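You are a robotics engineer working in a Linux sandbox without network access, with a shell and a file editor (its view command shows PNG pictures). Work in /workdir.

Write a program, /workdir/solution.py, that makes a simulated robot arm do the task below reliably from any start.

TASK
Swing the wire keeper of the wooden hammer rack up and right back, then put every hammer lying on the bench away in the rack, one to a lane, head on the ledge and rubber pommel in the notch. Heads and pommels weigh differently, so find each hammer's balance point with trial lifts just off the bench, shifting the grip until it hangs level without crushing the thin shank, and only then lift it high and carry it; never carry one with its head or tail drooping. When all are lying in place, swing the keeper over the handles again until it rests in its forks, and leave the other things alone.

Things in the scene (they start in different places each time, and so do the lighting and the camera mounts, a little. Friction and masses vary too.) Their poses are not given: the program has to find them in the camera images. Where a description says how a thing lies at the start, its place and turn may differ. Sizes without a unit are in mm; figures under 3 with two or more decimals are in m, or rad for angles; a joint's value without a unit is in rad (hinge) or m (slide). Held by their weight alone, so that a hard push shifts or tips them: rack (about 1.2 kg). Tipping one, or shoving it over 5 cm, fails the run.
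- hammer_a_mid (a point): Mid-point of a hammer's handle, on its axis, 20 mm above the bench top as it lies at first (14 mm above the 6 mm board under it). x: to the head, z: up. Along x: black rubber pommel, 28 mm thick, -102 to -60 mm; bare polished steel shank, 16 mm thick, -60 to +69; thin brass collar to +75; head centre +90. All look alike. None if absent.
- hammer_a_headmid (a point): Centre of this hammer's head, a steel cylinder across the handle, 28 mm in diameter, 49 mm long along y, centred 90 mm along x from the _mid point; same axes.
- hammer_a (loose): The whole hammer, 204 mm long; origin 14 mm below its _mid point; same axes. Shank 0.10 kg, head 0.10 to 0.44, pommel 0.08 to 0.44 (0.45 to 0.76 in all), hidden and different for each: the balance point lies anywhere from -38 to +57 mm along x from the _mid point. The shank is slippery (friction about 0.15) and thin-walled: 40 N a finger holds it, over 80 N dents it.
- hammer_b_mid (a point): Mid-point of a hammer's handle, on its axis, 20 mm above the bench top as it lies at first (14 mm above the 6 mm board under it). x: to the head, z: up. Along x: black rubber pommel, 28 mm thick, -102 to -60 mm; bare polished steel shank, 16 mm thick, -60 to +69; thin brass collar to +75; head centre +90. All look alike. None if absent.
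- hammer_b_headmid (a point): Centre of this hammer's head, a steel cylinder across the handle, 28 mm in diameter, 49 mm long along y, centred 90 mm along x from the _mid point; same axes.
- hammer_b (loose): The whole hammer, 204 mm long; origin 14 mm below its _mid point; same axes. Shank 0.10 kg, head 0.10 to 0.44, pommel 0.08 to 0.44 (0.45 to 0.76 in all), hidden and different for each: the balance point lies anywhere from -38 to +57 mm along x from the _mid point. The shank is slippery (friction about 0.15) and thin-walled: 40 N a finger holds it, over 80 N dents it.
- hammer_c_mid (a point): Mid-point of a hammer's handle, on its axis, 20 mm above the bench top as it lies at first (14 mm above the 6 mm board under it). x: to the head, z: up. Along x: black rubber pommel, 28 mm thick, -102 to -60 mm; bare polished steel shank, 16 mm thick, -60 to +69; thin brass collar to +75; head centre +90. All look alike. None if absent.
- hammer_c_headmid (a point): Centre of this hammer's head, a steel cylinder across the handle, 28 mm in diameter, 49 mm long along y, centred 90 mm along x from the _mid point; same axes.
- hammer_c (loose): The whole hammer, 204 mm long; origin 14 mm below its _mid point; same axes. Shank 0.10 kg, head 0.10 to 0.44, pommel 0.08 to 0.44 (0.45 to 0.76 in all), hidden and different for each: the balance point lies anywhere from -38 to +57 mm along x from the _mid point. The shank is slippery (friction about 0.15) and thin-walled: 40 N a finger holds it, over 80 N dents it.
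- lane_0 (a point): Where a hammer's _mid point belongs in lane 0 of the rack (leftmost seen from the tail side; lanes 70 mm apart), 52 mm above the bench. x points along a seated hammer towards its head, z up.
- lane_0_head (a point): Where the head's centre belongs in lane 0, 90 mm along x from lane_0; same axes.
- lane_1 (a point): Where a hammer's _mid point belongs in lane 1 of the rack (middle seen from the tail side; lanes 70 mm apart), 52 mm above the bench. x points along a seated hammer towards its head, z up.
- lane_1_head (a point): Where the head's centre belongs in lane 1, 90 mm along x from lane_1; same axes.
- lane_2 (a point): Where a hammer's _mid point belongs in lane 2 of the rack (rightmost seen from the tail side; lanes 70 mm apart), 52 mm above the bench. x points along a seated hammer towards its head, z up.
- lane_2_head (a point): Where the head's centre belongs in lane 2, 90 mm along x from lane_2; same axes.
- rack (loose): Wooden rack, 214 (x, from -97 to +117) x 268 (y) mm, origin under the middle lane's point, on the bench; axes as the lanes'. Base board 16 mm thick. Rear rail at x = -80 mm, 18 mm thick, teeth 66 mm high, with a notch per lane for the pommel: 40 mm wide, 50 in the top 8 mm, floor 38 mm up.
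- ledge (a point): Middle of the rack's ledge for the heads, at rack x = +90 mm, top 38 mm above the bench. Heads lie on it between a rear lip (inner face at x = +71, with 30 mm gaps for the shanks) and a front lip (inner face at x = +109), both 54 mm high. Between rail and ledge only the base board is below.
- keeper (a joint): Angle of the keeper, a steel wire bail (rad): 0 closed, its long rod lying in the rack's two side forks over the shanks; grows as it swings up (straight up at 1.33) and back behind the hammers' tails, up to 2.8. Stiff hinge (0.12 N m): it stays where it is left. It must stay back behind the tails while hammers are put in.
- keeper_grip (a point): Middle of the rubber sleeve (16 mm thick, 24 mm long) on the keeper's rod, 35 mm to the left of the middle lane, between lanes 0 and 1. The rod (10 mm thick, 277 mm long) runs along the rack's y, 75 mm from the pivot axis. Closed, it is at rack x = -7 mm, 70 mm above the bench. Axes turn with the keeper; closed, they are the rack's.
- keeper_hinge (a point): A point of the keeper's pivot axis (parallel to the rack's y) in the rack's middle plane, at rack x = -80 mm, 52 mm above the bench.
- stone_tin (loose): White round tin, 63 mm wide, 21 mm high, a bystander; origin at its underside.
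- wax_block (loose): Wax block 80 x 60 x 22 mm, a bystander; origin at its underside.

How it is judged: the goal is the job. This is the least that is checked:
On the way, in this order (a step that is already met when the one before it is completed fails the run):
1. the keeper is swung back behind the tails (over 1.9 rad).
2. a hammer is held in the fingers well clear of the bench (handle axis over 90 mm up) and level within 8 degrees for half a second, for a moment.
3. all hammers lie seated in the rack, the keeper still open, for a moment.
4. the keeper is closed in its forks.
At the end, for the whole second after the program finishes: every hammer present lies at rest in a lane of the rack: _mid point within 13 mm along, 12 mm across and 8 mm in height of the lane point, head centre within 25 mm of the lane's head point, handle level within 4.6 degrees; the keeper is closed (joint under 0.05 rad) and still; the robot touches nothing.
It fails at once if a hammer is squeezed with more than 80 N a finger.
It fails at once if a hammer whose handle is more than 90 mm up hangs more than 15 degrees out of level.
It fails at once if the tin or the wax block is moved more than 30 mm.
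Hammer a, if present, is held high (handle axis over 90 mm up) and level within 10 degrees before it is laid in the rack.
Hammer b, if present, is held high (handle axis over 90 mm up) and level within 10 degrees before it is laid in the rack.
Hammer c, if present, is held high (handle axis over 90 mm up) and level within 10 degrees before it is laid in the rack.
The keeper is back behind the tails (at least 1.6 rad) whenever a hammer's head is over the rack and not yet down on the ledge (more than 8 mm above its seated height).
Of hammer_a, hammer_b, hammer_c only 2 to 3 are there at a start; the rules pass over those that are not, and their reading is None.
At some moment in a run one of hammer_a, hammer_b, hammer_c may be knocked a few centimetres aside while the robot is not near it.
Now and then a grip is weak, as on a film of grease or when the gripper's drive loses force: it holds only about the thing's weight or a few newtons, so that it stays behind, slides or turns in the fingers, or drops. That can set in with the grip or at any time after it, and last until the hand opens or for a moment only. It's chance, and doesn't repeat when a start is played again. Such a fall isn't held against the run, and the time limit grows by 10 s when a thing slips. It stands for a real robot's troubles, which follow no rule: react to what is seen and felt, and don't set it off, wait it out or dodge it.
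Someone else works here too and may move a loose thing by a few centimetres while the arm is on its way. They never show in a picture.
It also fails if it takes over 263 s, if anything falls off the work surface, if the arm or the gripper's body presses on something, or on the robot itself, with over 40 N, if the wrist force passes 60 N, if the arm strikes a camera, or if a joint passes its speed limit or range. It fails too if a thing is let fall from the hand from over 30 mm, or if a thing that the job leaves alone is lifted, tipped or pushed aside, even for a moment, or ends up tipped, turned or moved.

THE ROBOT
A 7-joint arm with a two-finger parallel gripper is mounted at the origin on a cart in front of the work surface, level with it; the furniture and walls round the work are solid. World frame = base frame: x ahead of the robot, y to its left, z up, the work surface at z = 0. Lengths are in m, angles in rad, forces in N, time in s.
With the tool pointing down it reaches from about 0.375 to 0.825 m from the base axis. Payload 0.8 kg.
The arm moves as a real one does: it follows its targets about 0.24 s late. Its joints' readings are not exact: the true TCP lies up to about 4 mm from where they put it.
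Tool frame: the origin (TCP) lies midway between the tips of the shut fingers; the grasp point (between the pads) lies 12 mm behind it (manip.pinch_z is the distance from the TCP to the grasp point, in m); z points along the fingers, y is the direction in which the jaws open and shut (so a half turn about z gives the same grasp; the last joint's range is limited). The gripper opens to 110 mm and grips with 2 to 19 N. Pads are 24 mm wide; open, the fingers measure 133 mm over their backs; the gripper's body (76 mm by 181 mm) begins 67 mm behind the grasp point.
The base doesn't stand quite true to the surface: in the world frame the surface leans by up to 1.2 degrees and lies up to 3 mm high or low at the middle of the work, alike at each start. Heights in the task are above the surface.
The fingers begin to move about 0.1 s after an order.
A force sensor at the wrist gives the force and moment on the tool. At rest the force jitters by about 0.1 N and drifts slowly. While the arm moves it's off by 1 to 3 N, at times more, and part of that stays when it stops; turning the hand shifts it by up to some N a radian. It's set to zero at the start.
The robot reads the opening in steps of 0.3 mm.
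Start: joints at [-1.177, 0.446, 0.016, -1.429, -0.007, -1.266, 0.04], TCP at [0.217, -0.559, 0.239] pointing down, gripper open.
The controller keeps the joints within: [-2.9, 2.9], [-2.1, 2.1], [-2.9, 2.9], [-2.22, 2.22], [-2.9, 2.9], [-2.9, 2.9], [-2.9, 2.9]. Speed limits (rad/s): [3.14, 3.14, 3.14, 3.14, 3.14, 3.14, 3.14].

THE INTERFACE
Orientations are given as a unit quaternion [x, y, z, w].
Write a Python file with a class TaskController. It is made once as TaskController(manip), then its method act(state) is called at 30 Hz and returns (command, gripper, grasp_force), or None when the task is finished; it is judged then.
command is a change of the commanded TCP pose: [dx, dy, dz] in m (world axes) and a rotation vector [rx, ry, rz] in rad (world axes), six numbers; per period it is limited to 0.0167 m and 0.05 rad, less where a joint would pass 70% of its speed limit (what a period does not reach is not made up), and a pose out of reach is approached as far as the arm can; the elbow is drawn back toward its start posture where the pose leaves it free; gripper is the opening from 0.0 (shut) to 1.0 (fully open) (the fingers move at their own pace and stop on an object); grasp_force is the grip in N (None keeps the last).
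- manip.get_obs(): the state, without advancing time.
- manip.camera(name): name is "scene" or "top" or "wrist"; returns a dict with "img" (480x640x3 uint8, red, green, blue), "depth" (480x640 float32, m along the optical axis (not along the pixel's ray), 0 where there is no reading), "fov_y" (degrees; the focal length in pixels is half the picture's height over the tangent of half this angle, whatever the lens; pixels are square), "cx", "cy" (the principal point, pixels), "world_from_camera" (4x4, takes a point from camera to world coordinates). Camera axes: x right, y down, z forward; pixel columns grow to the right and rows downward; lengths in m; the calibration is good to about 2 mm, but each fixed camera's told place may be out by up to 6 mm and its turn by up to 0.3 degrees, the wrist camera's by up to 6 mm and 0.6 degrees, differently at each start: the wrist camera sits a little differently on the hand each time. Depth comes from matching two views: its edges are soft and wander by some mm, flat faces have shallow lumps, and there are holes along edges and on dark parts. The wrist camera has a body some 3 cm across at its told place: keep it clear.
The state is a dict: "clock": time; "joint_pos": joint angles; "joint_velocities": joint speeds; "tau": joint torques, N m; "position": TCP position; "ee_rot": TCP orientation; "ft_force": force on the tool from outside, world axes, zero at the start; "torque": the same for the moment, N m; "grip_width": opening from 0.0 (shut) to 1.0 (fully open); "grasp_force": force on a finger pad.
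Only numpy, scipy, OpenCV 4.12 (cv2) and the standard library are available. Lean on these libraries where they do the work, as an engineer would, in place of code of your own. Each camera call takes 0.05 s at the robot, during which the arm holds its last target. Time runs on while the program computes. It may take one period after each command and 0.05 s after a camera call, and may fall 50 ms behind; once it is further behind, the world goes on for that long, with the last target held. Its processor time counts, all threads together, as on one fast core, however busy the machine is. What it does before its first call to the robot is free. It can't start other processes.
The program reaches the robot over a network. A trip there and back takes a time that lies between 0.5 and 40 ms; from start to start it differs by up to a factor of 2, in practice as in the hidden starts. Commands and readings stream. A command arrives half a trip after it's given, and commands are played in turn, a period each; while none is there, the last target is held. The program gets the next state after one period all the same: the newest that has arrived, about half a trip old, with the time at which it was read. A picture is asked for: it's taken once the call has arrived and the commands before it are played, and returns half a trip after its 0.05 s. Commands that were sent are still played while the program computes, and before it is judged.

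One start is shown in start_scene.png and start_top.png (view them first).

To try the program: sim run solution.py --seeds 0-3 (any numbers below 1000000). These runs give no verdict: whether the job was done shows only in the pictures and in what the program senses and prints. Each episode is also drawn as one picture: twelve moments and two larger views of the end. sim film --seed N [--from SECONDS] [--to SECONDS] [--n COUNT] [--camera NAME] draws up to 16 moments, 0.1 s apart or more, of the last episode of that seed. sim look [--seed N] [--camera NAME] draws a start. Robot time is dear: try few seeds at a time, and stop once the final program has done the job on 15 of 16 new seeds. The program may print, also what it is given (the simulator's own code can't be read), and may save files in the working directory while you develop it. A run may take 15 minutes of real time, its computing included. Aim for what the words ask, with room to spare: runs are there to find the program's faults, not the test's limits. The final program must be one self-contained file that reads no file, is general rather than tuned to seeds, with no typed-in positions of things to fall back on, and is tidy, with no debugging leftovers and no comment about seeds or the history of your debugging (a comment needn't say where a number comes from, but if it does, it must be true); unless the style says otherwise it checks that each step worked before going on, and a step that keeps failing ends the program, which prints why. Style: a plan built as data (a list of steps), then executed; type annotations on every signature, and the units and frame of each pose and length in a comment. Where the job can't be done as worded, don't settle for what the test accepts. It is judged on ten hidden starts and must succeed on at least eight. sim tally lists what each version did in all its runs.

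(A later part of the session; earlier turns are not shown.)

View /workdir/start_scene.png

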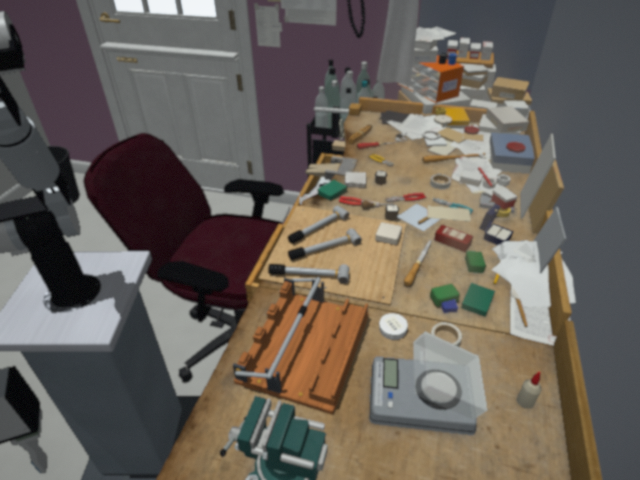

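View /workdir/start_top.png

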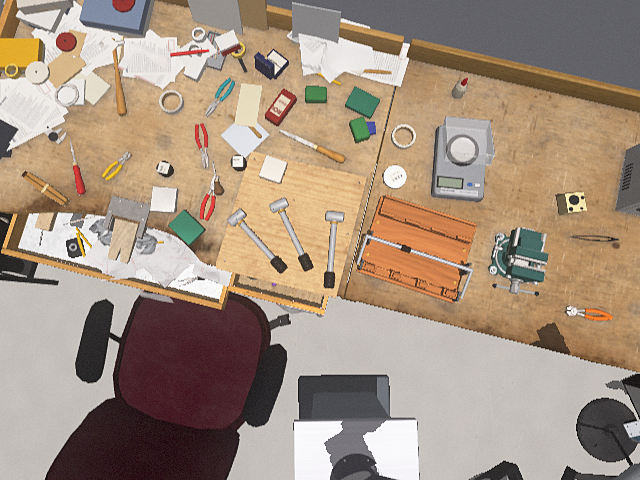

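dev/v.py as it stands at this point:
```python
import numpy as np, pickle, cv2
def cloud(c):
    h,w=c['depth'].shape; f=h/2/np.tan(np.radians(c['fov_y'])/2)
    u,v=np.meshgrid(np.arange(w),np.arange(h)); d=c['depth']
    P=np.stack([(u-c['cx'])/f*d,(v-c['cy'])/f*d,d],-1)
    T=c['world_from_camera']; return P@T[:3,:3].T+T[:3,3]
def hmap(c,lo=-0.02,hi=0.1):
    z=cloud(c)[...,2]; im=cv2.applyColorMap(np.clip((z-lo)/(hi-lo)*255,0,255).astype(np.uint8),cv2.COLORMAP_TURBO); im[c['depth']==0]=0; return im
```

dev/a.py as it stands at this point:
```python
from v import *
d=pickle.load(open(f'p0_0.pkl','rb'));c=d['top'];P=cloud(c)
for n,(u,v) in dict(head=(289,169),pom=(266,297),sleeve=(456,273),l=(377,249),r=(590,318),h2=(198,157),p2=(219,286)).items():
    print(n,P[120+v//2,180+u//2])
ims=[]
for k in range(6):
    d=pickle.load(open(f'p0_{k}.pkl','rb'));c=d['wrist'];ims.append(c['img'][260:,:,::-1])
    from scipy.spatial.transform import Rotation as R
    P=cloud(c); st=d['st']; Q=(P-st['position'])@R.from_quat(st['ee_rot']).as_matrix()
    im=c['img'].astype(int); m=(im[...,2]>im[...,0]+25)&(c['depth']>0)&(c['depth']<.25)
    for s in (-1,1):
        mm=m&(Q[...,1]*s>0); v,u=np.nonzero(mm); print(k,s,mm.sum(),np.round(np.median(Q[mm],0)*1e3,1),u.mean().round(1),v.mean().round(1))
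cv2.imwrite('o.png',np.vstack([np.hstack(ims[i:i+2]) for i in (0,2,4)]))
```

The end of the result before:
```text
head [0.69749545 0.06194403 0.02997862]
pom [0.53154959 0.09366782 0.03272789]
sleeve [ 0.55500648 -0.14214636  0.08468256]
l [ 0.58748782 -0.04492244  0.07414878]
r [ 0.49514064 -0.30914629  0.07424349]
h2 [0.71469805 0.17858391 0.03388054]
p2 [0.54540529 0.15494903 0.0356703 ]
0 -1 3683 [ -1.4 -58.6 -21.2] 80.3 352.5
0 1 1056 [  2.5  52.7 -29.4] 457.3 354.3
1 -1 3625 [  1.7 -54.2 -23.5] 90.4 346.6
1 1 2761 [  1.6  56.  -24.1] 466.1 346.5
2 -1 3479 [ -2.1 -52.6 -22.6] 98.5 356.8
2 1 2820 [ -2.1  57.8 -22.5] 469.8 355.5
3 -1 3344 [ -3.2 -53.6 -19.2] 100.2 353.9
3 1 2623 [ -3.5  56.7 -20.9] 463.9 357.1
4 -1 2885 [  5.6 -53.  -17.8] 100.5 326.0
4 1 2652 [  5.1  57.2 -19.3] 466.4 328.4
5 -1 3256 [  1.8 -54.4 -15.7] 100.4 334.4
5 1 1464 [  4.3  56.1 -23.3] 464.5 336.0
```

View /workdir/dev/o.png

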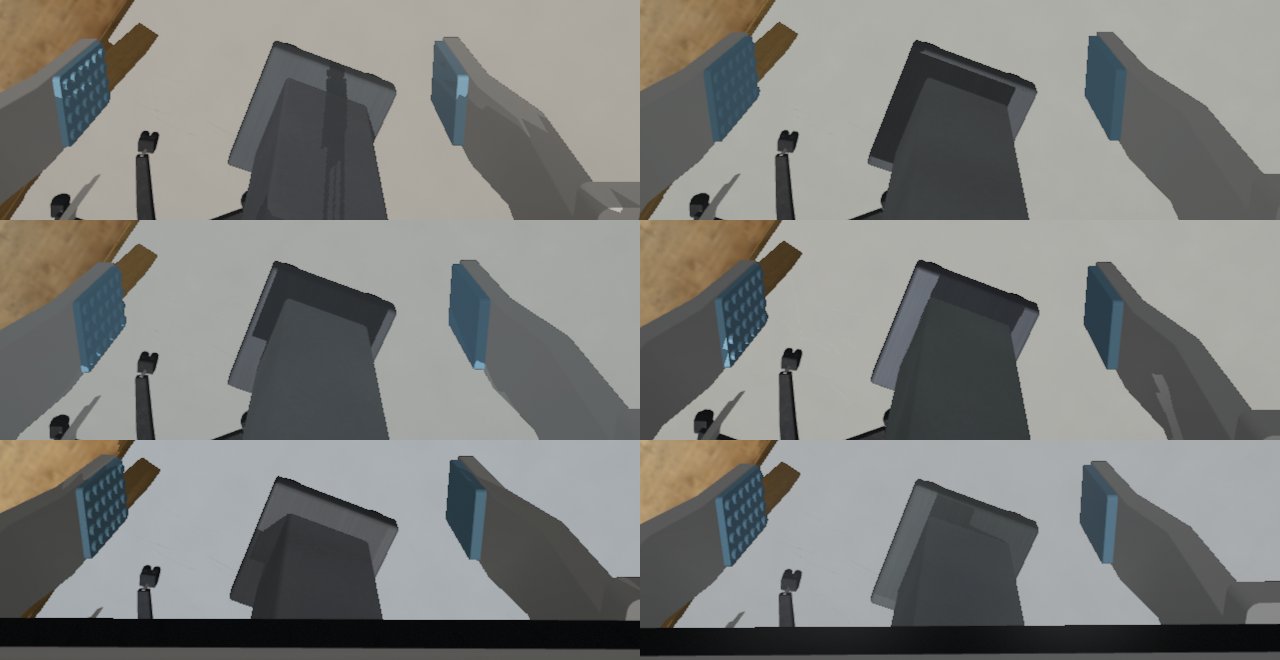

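```bash
cd /workdir; cat > dev/probe1.py <<'E'
import numpy as np, pickle
from scipy.spatial.transform import Rotation as R
def down(y): return R.from_euler('z',y)*R.from_euler('x',np.pi)
class TaskController:
    def __init__(s, manip):
        s.m=manip; s.g=s.run(); s.log=[]; s.pics={}; s.p=None; s.open=1.; s.f=19; s.tag=''
    def act(s, st):
        s.st=st
        if s.p is None: s.p=st['position'].copy(); s.r=R.from_quat(st['ee_rot'])
        s.log.append(dict(st,cmd=s.p.copy(),tag=s.tag))
        try: c=next(s.g)
        except StopIteration:
            pickle.dump((s.log,s.pics),open('/workdir/dev/p1.pkl','wb')); return None
        return (np.zeros(6) if c is None else c),s.open,s.f
    def move(s,p,r,T):
        p0=s.p.copy(); r0=s.r; w=(r*r0.inv()).as_rotvec(); n=int(T*30)
        for i in range(1,n+1):
            a=i/n; a=a*a*(3-2*a); q=p0+a*(np.array(p)-p0); rr=R.from_rotvec(w*a)*r0
            c=np.r_[q-s.p,(rr*s.r.inv()).as_rotvec()]; s.p=q; s.r=rr; yield c
    def wait(s,T):
        for i in range(int(T*30)): yield
    def pic(s,n):
        yield from s.wait(.7)
        s.pics[n]=dict(s.m.camera('wrist'),st=s.st); print(n,s.st['clock'],np.round((s.st['position']-s.p)*1e3,1),np.round(s.st['joint_pos'],2),s.st['ft_force'].round(2),s.st['torque'].round(3))
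    def run(s):
        yield from s.pic('start')
        ry=-0.3
        yield from s.move([.55,-.18,.27],down(ry),2.5); yield from s.pic('rack_hi')
        yield from s.move([.55,-.18,.18],down(ry),1); yield from s.pic('rack_lo')
        yield from s.move([.55,-.15,.2],down(ry+np.pi/2),2); yield from s.pic('rack_90')
        yield from s.move([.55,-.15,.2],down(ry-np.pi/2),3.5); yield from s.pic('rack_m90')
        y=np.arctan2(-.188,.982); mid=np.array([.609,.079,0]); ax=np.array([.982,-.188,0]); Z=np.array([0,0,1.])
        yield from s.move(mid+.25*Z,down(y),2); yield from s.pic('ham_hi')
        s.open=.5
        yield from s.move(mid+.1*Z,down(y),1.2); yield from s.pic('ham_lo')
        for k,x in enumerate((0,.02)):
            s.tag=f'down{k}'
            yield from s.move(mid+x*ax+.04*Z,down(y),1.)
            yield from s.move(mid+x*ax+.014*Z,down(y),1.); yield from s.pic(f'at{k}')
            s.tag=f'close{k}'; s.open=0; yield from s.wait(1); yield from s.pic(f'grip{k}')
            s.tag=f'lift{k}'
            yield from s.move(mid+x*ax+.029*Z,down(y),1.5); yield from s.pic(f'lift{k}'); yield from s.wait(1)
            s.tag=f'lower{k}'
            yield from s.move(mid+x*ax+.014*Z,down(y),1.); yield from s.wait(.4); s.open=.5; yield from s.wait(1)
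E
sim run dev/probe1.py --seeds 0; cd dev; cat > a.py <<'E'
from v import *
log,pics=pickle.load(open('p1.pkl','rb'))
ns=['rack_hi','rack_lo','rack_90','ham_hi']
cv2.imwrite('o.png',np.vstack([np.hstack([pics[n]['img'][...,::-1],hmap(pics[n])]) for n in ns]))
ns=['ham_lo','grip0','lift0','lift1']
cv2.imwrite('o2.png',np.vstack([np.hstack([pics[n]['img'][...,::-1],hmap(pics[n])]) for n in ns]))
for l in log[::5]:
    if l['tag']: print(l['tag'],round(l['clock'],2),(l['cmd'][2]*1e3).round(1),(l['position']*1e3).round(1),l['ft_force'].round(2),l['torque'].round(3),round(l['grip_width']*110,1),round(l['grasp_force'],1))
E
python3 a.py; python3 -c "import matplotlib"
```

View /workdir/dev/o.png

View /workdir/dev/o2.png

```text
seed 0: ran (39.68 s, 0.17 s of it while the program computed)
  peaks (forces smoothed over 0.04 s; joint_speed as a share of its limit): {'wrist_N': 0.65, 'joint_speed': 0.67}
  printed:
    start 0.6833 [ 0.1 -0.3  0.6] [-1.18  0.45  0.02 -1.43 -0.01 -1.27  0.04] [-0.05 -0.06  0.01] [-0.011  0.01   0.01 ]
    rack_hi 3.9667 [-0.  -0.5  0.8] [-0.44  0.36  0.21 -1.48 -0.08 -1.31  0.08] [-0.79 -0.11 -0.24] [-0.01   0.022  0.002]
    rack_lo 5.75 [-0.4 -0.2  0.5] [-0.35  0.44  0.1  -1.59 -0.05 -1.12  0.06] [-0.47 -0.2   0.06] [ 0.002  0.009 -0.006]
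    rack_90 8.5417 [-1.6  0.  -0.5] [-0.39  0.39  0.22 -1.61 -0.09 -1.15 -1.43] [-0.47 -1.04 -0.01] [-0.019  0.022  0.007]
    rack_m90 12.825 [-55.1  48.9  16.2] [-0.66  1.81  2.87 -1.88 -1.33 -2.89 -2.89] [ 0.75 -0.18 -0.06] [-0.011 -0.014  0.003]
    ham_hi 15.6083 [-222.5   86.5   35.8] [-0.07  1.64  2.9  -1.9  -0.27 -2.9  -2.89] [-0.44 -0.24 -0.26] [ 0.101  0.015 -0.012]
    ham_lo 17.5917 [-255.    81.    45.7] [-0.08  1.95  2.86 -2.19 -0.35 -2.9  -2.89] [-0.39 -0.01 -0.13] [ 0.103  0.017 -0.005]
    at0 20.3833 [-268.    92.8   96.8] [-0.07  2.03  2.81 -2.22 -0.42 -2.9  -2.89] [-0.34  0.07  0.13] [ 0.125 -0.008  0.008]
    grip0 22.1667 [-268.1   92.9   96.8] [-0.07  2.03  2.81 -2.22 -0.42 -2.9  -2.89] [-0.38  0.04  0.15] [ 0.117 -0.007  0.007]
    lift0 24.45 [-268.1   92.8   96.7] [-0.07  1.99  2.81 -2.2  -0.4  -2.88 -2.89] [-0.31 -0.03 -0.4 ] [ 0.11   0.002 -0.006]
    at1 30.6333 [-282.2   90.2  103.6] [-0.08  2.01  2.82 -2.2  -0.4  -2.9  -2.89] [-0.34 -0.07  0.07] [ 0.127 -0.028  0.01 ]
    grip1 32.4167 [-282.2   90.2  103.5] [-0.08  2.01  2.82 -2.2  -0.4  -2.9  -2.89] [-0.3   0.09  0.11] [ 0.124 -0.004  0.004]
    lift1 34.7083 [-282.2   90.2  103.5] [-0.09  1.97  2.82 -2.19 -0.38 -2.88 -2.89] [-0.33 -0.03 -0.12] [ 0.121 -0.01  -0.001]
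seed 0 drawn, picture: /workdir/pics/film_7_0.png
1 run
down0 17.75 99.2 [354.  160.  145.6] [-0.49 -0.11 -0.18] [0.108 0.021 0.005] 54.9 0.0
down0 17.92 91.7 [353.8 160.  145.1] [-0.37  0.08  0.04] [ 0.104  0.011 -0.005] 54.9 0.0
down0 18.08 78.9 [352.2 159.8 141.2] [-0.19  0.2   0.03] [0.1   0.013 0.004] 54.9 0.0
down0 18.25 64.0 [349.8 160.  134.8] [-0.87 -0.33 -0.14] [ 0.098  0.009 -0.001] 54.9 0.0
down0 18.42 50.5 [348.5 160.9 129.6] [-0.54 -0.1   0.2 ] [ 0.089  0.002 -0.013] 54.9 0.0
down0 18.58 41.7 [346.8 163.2 125. ] [-0.48  0.05  0.16] [ 0.111 -0.001  0.004] 54.9 0.0
down0 18.75 39.7 [345.4 165.5 121.8] [-0.38 -0.22  0.11] [ 0.101  0.004 -0.004] 54.9 0.0
down0 18.92 36.4 [344.6 166.7 119.9] [-0.2  -0.05 -0.06] [ 0.098 -0.009  0.008] 54.9 0.0
down0 19.08 30.8 [344.  167.5 118.7] [-0.44 -0.15 -0.14] [ 0.109 -0.008  0.006] 54.9 0.0
down0 19.25 24.4 [343.4 168.5 117.1] [-0.59  0.04  0.07] [ 0.114 -0.012  0.003] 54.9 0.0
down0 19.42 18.6 [342.7 169.5 115.2] [-0.42 -0.11 -0.03] [ 0.11  -0.006 -0.002] 54.9 0.0
down0 19.58 14.7 [341.9 170.6 113.2] [-0.12  0.11 -0.03] [ 0.124 -0.009  0.011] 54.9 0.0
down0 19.75 14.0 [341.3 171.4 111.7] [-0.5  -0.06  0.07] [ 0.121 -0.004  0.002] 54.9 0.0
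down0 19.92 14.0 [341.  171.7 111. ] [-0.35 -0.08  0.07] [ 0.119 -0.015  0.003] 54.9 0.0
down0 20.08 14.0 [341.  171.8 110.8] [-0.49  0.04  0.07] [ 0.109 -0.019  0.01 ] 54.9 0.0
down0 20.25 14.0 [341.  171.8 110.8] [-0.38  0.07  0.12] [ 0.118 -0.015  0.007] 54.9 0.0
close0 20.5 14.0 [340.9 171.8 110.8] [-0.25  0.02  0.09] [ 0.117 -0.016  0.   ] 54.9 0.0
close0 20.67 14.0 [340.9 171.8 110.8] [-0.32  0.1   0.11] [ 0.111 -0.016  0.005] 50.1 0.0
close0 20.83 14.0 [340.9 171.8 110.8] [-0.38 -0.02  0.32] [ 0.107 -0.008  0.006] 27.9 0.0
close0 21.0 14.0 [340.9 171.8 110.8] [-0.42 -0.    0.14] [ 0.124 -0.01  -0.008] 4.8 0.0
close0 21.17 14.0 [340.9 171.8 110.8] [-0.39  0.09  0.11] [ 0.115 -0.015 -0.006] 0.6 0.0
close0 21.33 14.0 [340.9 171.9 110.8] [-0.14  0.02  0.09] [ 0.11  -0.01   0.007] 0.6 0.0
close0 21.5 14.0 [340.9 171.9 110.8] [-0.38  0.06  0.06] [ 0.115 -0.014  0.003] 0.6 0.0
close0 21.67 14.0 [340.9 171.9 110.8] [-0.27  0.08  0.08] [ 0.121 -0.016 -0.007] 0.6 0.0
close0 21.83 14.0 [340.9 171.9 110.8] [-0.37  0.13  0.1 ] [ 0.117 -0.026 -0.003] 0.6 0.0
close0 22.0 14.0 [340.9 171.9 110.8] [-0.4   0.1   0.23] [ 0.118 -0.011 -0.007] 0.6 0.0
close0 22.17 14.0 [340.9 171.9 110.8] [-0.38  0.04  0.15] [ 0.117 -0.007  0.007] 0.6 0.0
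lift0 22.42 14.5 [340.9 171.9 110.8] [-0.33  0.04  0.19] [ 0.117 -0.017 -0.001] 0.6 0.0
lift0 22.58 15.9 [340.7 171.9 110.8] [-0.3   0.1   0.09] [ 0.123 -0.01  -0.002] 0.6 0.0
lift0 22.75 17.9 [340.3 172.1 110.7] [-0.25  0.1  -0.03] [ 0.119 -0.013 -0.017] 0.6 0.0
lift0 22.92 20.3 [339.9 172.2 112.1] [-0.38  0.11  0.12] [ 0.095 -0.022  0.002] 0.6 0.0
lift0 23.08 22.7 [339.8 172.3 114.8] [-0.66 -0.02 -0.07] [ 0.109 -0.    -0.01 ] 0.6 0.0
lift0 23.25 25.1 [340.1 172.6 117.7] [-0.45  0.08 -0.12] [ 0.107 -0.007 -0.002] 0.6 0.0
lift0 23.42 27.1 [340.4 172.5 120.4] [-0.45  0.25 -0.43] [ 0.118 -0.016  0.008] 0.6 0.0
lift0 23.58 28.5 [340.8 172.  122.9] [-0.14  0.11 -0.31] [ 0.113 -0.017  0.001] 0.6 0.0
lift0 23.75 29.0 [340.9 171.8 124.5] [-0.68  0.09 -0.21] [ 0.112 -0.007 -0.007] 0.6 0.0
lift0 23.92 29.0 [340.9 171.8 125.4] [-0.42 -0.08 -0.28] [ 0.117 -0.007  0.004] 0.6 0.0
lift0 24.08 29.0 [340.9 171.8 125.6] [-0.36 -0.04 -0.29] [ 0.108 -0.005 -0.   ] 0.6 0.0
lift0 24.25 29.0 [340.9 171.8 125.7] [-0.33  0.07 -0.27] [ 0.11  -0.004  0.01 ] 0.6 0.0
lift0 24.42 29.0 [340.9 171.8 125.7] [-0.41  0.05 -0.3 ] [ 0.096 -0.009 -0.004] 0.6 0.0
lift0 24.67 29.0 [340.9 171.8 125.7] [-0.43  0.03 -0.4 ] [ 0.099 -0.011 -0.006] 0.6 0.0
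lift0 24.83 29.0 [340.9 171.8 125.7] [-0.48  0.09 -0.24] [ 0.118 -0.013  0.001] 0.6 0.0
lift0 25.0 29.0 [340.9 171.8 125.7] [-0.5   0.06 -0.31] [ 0.111 -0.007 -0.008] 0.6 0.0
lift0 25.17 29.0 [340.9 171.8 125.7] [-0.42  0.05 -0.41] [ 0.114 -0.002  0.001] 0.6 0.0
lift0 25.33 29.0 [340.9 171.8 125.7] [-0.4   0.08 -0.37] [ 0.124 -0.019 -0.003] 0.6 0.0
lift0 25.5 29.0 [340.9 171.8 125.7] [-0.44  0.14 -0.37] [ 0.118 -0.012 -0.009] 0.6 0.0
lower0 25.67 28.3 [340.9 171.8 125.7] [-0.32 -0.04 -0.34] [ 0.103  0.007 -0.01 ] 0.6 0.0
lower0 25.83 25.8 [340.9 171.8 125.7] [-0.34 -0.08 -0.27] [ 0.111 -0.007 -0.007] 0.6 0.0
lower0 26.0 22.2 [341.4 171.6 125.3] [-0.51 -0.01  0.03] [ 0.104 -0.01  -0.004] 0.6 0.0
lower0 26.17 18.6 [342.  171.4 122. ] [-0.36 -0.03 -0.2 ] [ 0.112 -0.013  0.002] 0.6 0.0
lower0 26.33 15.6 [341.8 171.  118.1] [-0.3  -0.12 -0.06] [ 0.113 -0.005  0.001] 0.6 0.0
lower0 26.5 14.0 [341.4 171.1 114.1] [-0.53  0.04  0.26] [ 0.116 -0.004 -0.01 ] 0.6 0.0
lower0 26.67 14.0 [340.9 171.6 111.6] [-0.41  0.13 -0.05] [ 0.112 -0.014 -0.001] 0.6 0.0
lower0 26.83 14.0 [340.9 171.8 111. ] [-0.51 -0.04  0.08] [ 0.104 -0.012 -0.017] 0.6 0.0
lower0 27.0 14.0 [340.9 171.9 110.8] [-0.57  0.03  0.06] [ 0.11  -0.02   0.002] 0.6 0.0
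lower0 27.17 14.0 [340.8 171.9 110.7] [-0.45 -0.08 -0.05] [ 0.116 -0.012  0.005] 9.4 0.0
lower0 27.33 14.0 [340.8 171.9 110.7] [-0.43  0.01 -0.06] [ 0.116 -0.009  0.004] 32.1 0.0
lower0 27.5 14.0 [340.8 171.9 110.7] [-0.35  0.01 -0.08] [ 0.109 -0.006 -0.006] 52.9 0.0
lower0 27.67 14.0 [340.8 171.9 110.7] [-0.49 -0.07 -0.02] [ 0.111 -0.003 -0.001] 54.9 0.0
lower0 27.83 14.0 [340.8 171.9 110.7] [-0.53  0.02 -0.09] [ 0.101 -0.008  0.003] 54.9 0.0
down1 28.0 14.3 [340.8 171.9 110.7] [-0.4  -0.02  0.02] [ 0.109 -0.007 -0.014] 54.9 0.0
down1 28.17 17.6 [340.8 171.9 110.7] [-0.33  0.02  0.09] [ 0.122 -0.008  0.002] 54.9 0.0
down1 28.33 23.2 [340.9 171.8 111.1] [-0.41  0.12 -0.13] [ 0.124 -0.012 -0.001] 54.9 0.0
down1 28.5 29.6 [343.4 171.5 116.1] [-0.79 -0.23 -0.24] [ 0.127 -0.006 -0.003] 54.9 0.0
down1 28.67 35.4 [347.3 170.8 123.3] [-0.28  0.11 -0.49] [ 0.125 -0.026 -0.003] 54.9 0.0
down1 28.83 39.3 [351.3 169.1 130.6] [-0.57 -0.25 -0.36] [0.111 0.005 0.001] 54.9 0.0
down1 29.0 39.7 [354.1 167.9 135.7] [-0.08 -0.02  0.14] [ 0.113 -0.01   0.005] 54.9 0.0
down1 29.17 36.4 [355.4 167.3 137.9] [-0.37 -0.18 -0.13] [ 0.109 -0.021 -0.011] 54.9 0.0
down1 29.33 30.8 [355.5 167.  137.9] [-0.53 -0.04 -0.07] [ 0.116 -0.001  0.01 ] 54.9 0.0
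down1 29.5 24.4 [354.7 166.6 135.6] [-0.55  0.49  0.13] [ 0.127 -0.024  0.006] 54.9 0.0
down1 29.67 18.6 [352.2 166.1 130. ] [-0.33  0.04 -0.33] [ 0.121 -0.041  0.007] 54.9 0.0
down1 29.83 14.7 [349.6 165.9 124.4] [-0.32  0.28 -0.09] [ 0.125 -0.017 -0.003] 54.9 0.0
down1 30.0 14.0 [347.8 165.6 120.5] [-0.38  0.17 -0.3 ] [ 0.123 -0.015 -0.007] 54.9 0.0
down1 30.17 14.0 [346.8 165.5 118.4] [-0.16 -0.02  0.09] [ 0.115 -0.013 -0.004] 54.9 0.0
down1 30.33 14.0 [346.6 165.4 117.8] [-0.43  0.07  0.23] [ 0.119 -0.025 -0.006] 54.9 0.0
down1 30.5 14.0 [346.5 165.4 117.6] [-0.19  0.09  0.06] [ 0.119 -0.018  0.004] 54.9 0.0
close1 30.75 14.0 [346.5 165.4 117.5] [-0.3   0.11  0.13] [ 0.108 -0.019 -0.001] 54.9 0.0
close1 30.92 14.0 [346.5 165.4 117.5] [-0.25  0.06  0.12] [ 0.112 -0.019 -0.003] 50.1 0.0
close1 31.08 14.0 [346.5 165.4 117.5] [-0.25  0.03  0.07] [ 0.11  -0.03  -0.007] 27.9 0.0
close1 31.25 14.0 [346.5 165.4 117.5] [-0.14  0.06 -0.02] [ 0.116 -0.021 -0.005] 4.8 0.0
close1 31.42 14.0 [346.5 165.4 117.5] [-0.12  0.08  0.17] [ 0.119 -0.028  0.004] 0.6 0.0
close1 31.58 14.0 [346.5 165.4 117.5] [-0.24  0.1   0.07] [ 0.12  -0.018  0.005] 0.6 0.0
close1 31.75 14.0 [346.5 165.4 117.5] [-0.31  0.2   0.08] [ 0.117 -0.021  0.004] 0.6 0.0
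close1 31.92 14.0 [346.5 165.4 117.5] [-0.27  0.16  0.16] [ 0.121 -0.021  0.004] 0.6 0.0
close1 32.08 14.0 [346.5 165.4 117.5] [-0.18  0.13  0.04] [ 0.12  -0.032 -0.001] 0.6 0.0
close1 32.25 14.0 [346.5 165.4 117.5] [-0.16  0.08  0.11] [ 0.123 -0.014 -0.003] 0.6 0.0
close1 32.42 14.0 [346.5 165.4 117.5] [-0.3   0.09  0.11] [ 0.124 -0.004  0.004] 0.6 0.0
lift1 32.67 14.5 [346.5 165.4 117.5] [-0.17  0.07  0.12] [ 0.115 -0.031  0.003] 0.6 0.0
lift1 32.84 15.9 [346.3 165.5 117.5] [-0.19  0.13  0.1 ] [ 0.104 -0.017  0.001] 0.6 0.0
lift1 33.01 17.9 [345.9 165.6 117.5] [-0.49  0.02  0.13] [ 0.119 -0.024 -0.004] 0.6 0.0
lift1 33.17 20.3 [345.5 165.5 118.6] [-0.01  0.12  0.08] [ 0.117 -0.026  0.003] 0.6 0.0
lift1 33.34 22.7 [345.7 165.2 121.6] [-0.13 -0.01  0.06] [ 0.112 -0.016  0.004] 0.6 0.0
lift1 33.51 25.1 [346.3 165.3 124.8] [-0.58  0.26 -0.06] [ 0.132 -0.012  0.016] 0.6 0.0
lift1 33.67 27.1 [346.4 165.3 127.3] [-0.22  0.05 -0.04] [ 0.117  0.009 -0.002] 0.6 0.0
lift1 33.84 28.5 [346.4 165.4 129.5] [-0.12 -0.06 -0.13] [ 0.124 -0.015  0.002] 0.6 0.0
lift1 34.01 29.0 [346.4 165.4 131.1] [-0.34 -0.14 -0.04] [ 0.125 -0.014 -0.008] 0.6 0.0
lift1 34.17 29.0 [346.4 165.4 132.1] [-0.45 -0.01  0.03] [ 0.113 -0.022  0.005] 0.6 0.0
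lift1 34.34 29.0 [346.4 165.4 132.4] [-0.21  0.09 -0.12] [ 0.116 -0.014 -0.007] 0.6 0.0
lift1 34.51 29.0 [346.4 165.4 132.5] [-0.36 -0.12 -0.16] [ 0.108 -0.011 -0.005] 0.6 0.0
lift1 34.67 29.0 [346.4 165.4 132.5] [-0.35  0.03 -0.11] [ 0.122 -0.019  0.01 ] 0.6 0.0
lift1 34.92 29.0 [346.4 165.4 132.5] [-0.14 -0.01 -0.09] [ 0.131 -0.012 -0.002] 0.6 0.0
lift1 35.09 29.0 [346.4 165.4 132.5] [-0.24 -0.05 -0.12] [ 0.131 -0.025  0.008] 0.6 0.0
lift1 35.26 29.0 [346.4 165.4 132.5] [-0.34 -0.08 -0.13] [ 0.123 -0.014 -0.002] 0.6 0.0
lift1 35.42 29.0 [346.4 165.4 132.5] [-0.35 -0.12 -0.09] [ 0.124 -0.004 -0.004] 0.6 0.0
lift1 35.59 29.0 [346.4 165.4 132.5] [-0.41 -0.05 -0.15] [ 0.123 -0.022 -0.012] 0.6 0.0
lift1 35.76 29.0 [346.4 165.4 132.5] [-0.27  0.02 -0.08] [ 0.111 -0.009 -0.004] 0.6 0.0
lower1 35.92 28.3 [346.4 165.4 132.5] [-0.42 -0.04 -0.22] [ 0.117 -0.011 -0.007] 0.6 0.0
lower1 36.09 25.8 [346.4 165.4 132.5] [-0.37  0.07 -0.18] [ 0.106 -0.019 -0.005] 0.6 0.0
lower1 36.26 22.2 [346.9 165.2 132.1] [-0.7   0.02 -0.24] [ 0.111 -0.008 -0.005] 0.6 0.0
lower1 36.42 18.6 [347.4 165.1 128.8] [-0.64  0.09 -0.04] [ 0.124 -0.023  0.008] 0.6 0.0
lower1 36.59 15.6 [347.1 164.7 124.5] [-0.39  0.27  0.18] [ 0.122 -0.015  0.005] 0.6 0.0
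lower1 36.76 14.0 [347.  164.6 121.1] [-0.48  0.06  0.07] [ 0.109 -0.01  -0.006] 0.6 0.0
lower1 36.92 14.0 [346.7 164.9 118.7] [-0.23  0.18  0.  ] [ 0.129 -0.026 -0.001] 0.6 0.0
lower1 37.09 14.0 [346.5 165.2 117.8] [-0.3   0.05  0.08] [ 0.117 -0.008 -0.002] 0.6 0.0
lower1 37.26 14.0 [346.5 165.3 117.6] [-0.28  0.01  0.32] [ 0.111 -0.012  0.002] 0.6 0.0
lower1 37.42 14.0 [346.4 165.4 117.5] [-0.24 -0.05  0.15] [ 0.117  0.    -0.009] 9.4 0.0
lower1 37.59 14.0 [346.4 165.4 117.5] [-0.24 -0.14  0.19] [ 0.116 -0.021 -0.012] 32.1 0.0
lower1 37.76 14.0 [346.4 165.4 117.5] [-0.3  -0.08  0.13] [ 0.111 -0.018 -0.014] 52.9 0.0
lower1 37.92 14.0 [346.4 165.4 117.5] [-0.25 -0.23  0.09] [ 0.115 -0.008 -0.013] 54.9 0.0
lower1 38.09 14.0 [346.4 165.4 117.5] [-0.27 -0.06  0.13] [ 0.117 -0.023 -0.007] 54.9 0.0
Traceback (most recent call last):
  File "<string>", line 1, in <module>
    import matplotlib
ModuleNotFoundError: No module named 'matplotlib'
```

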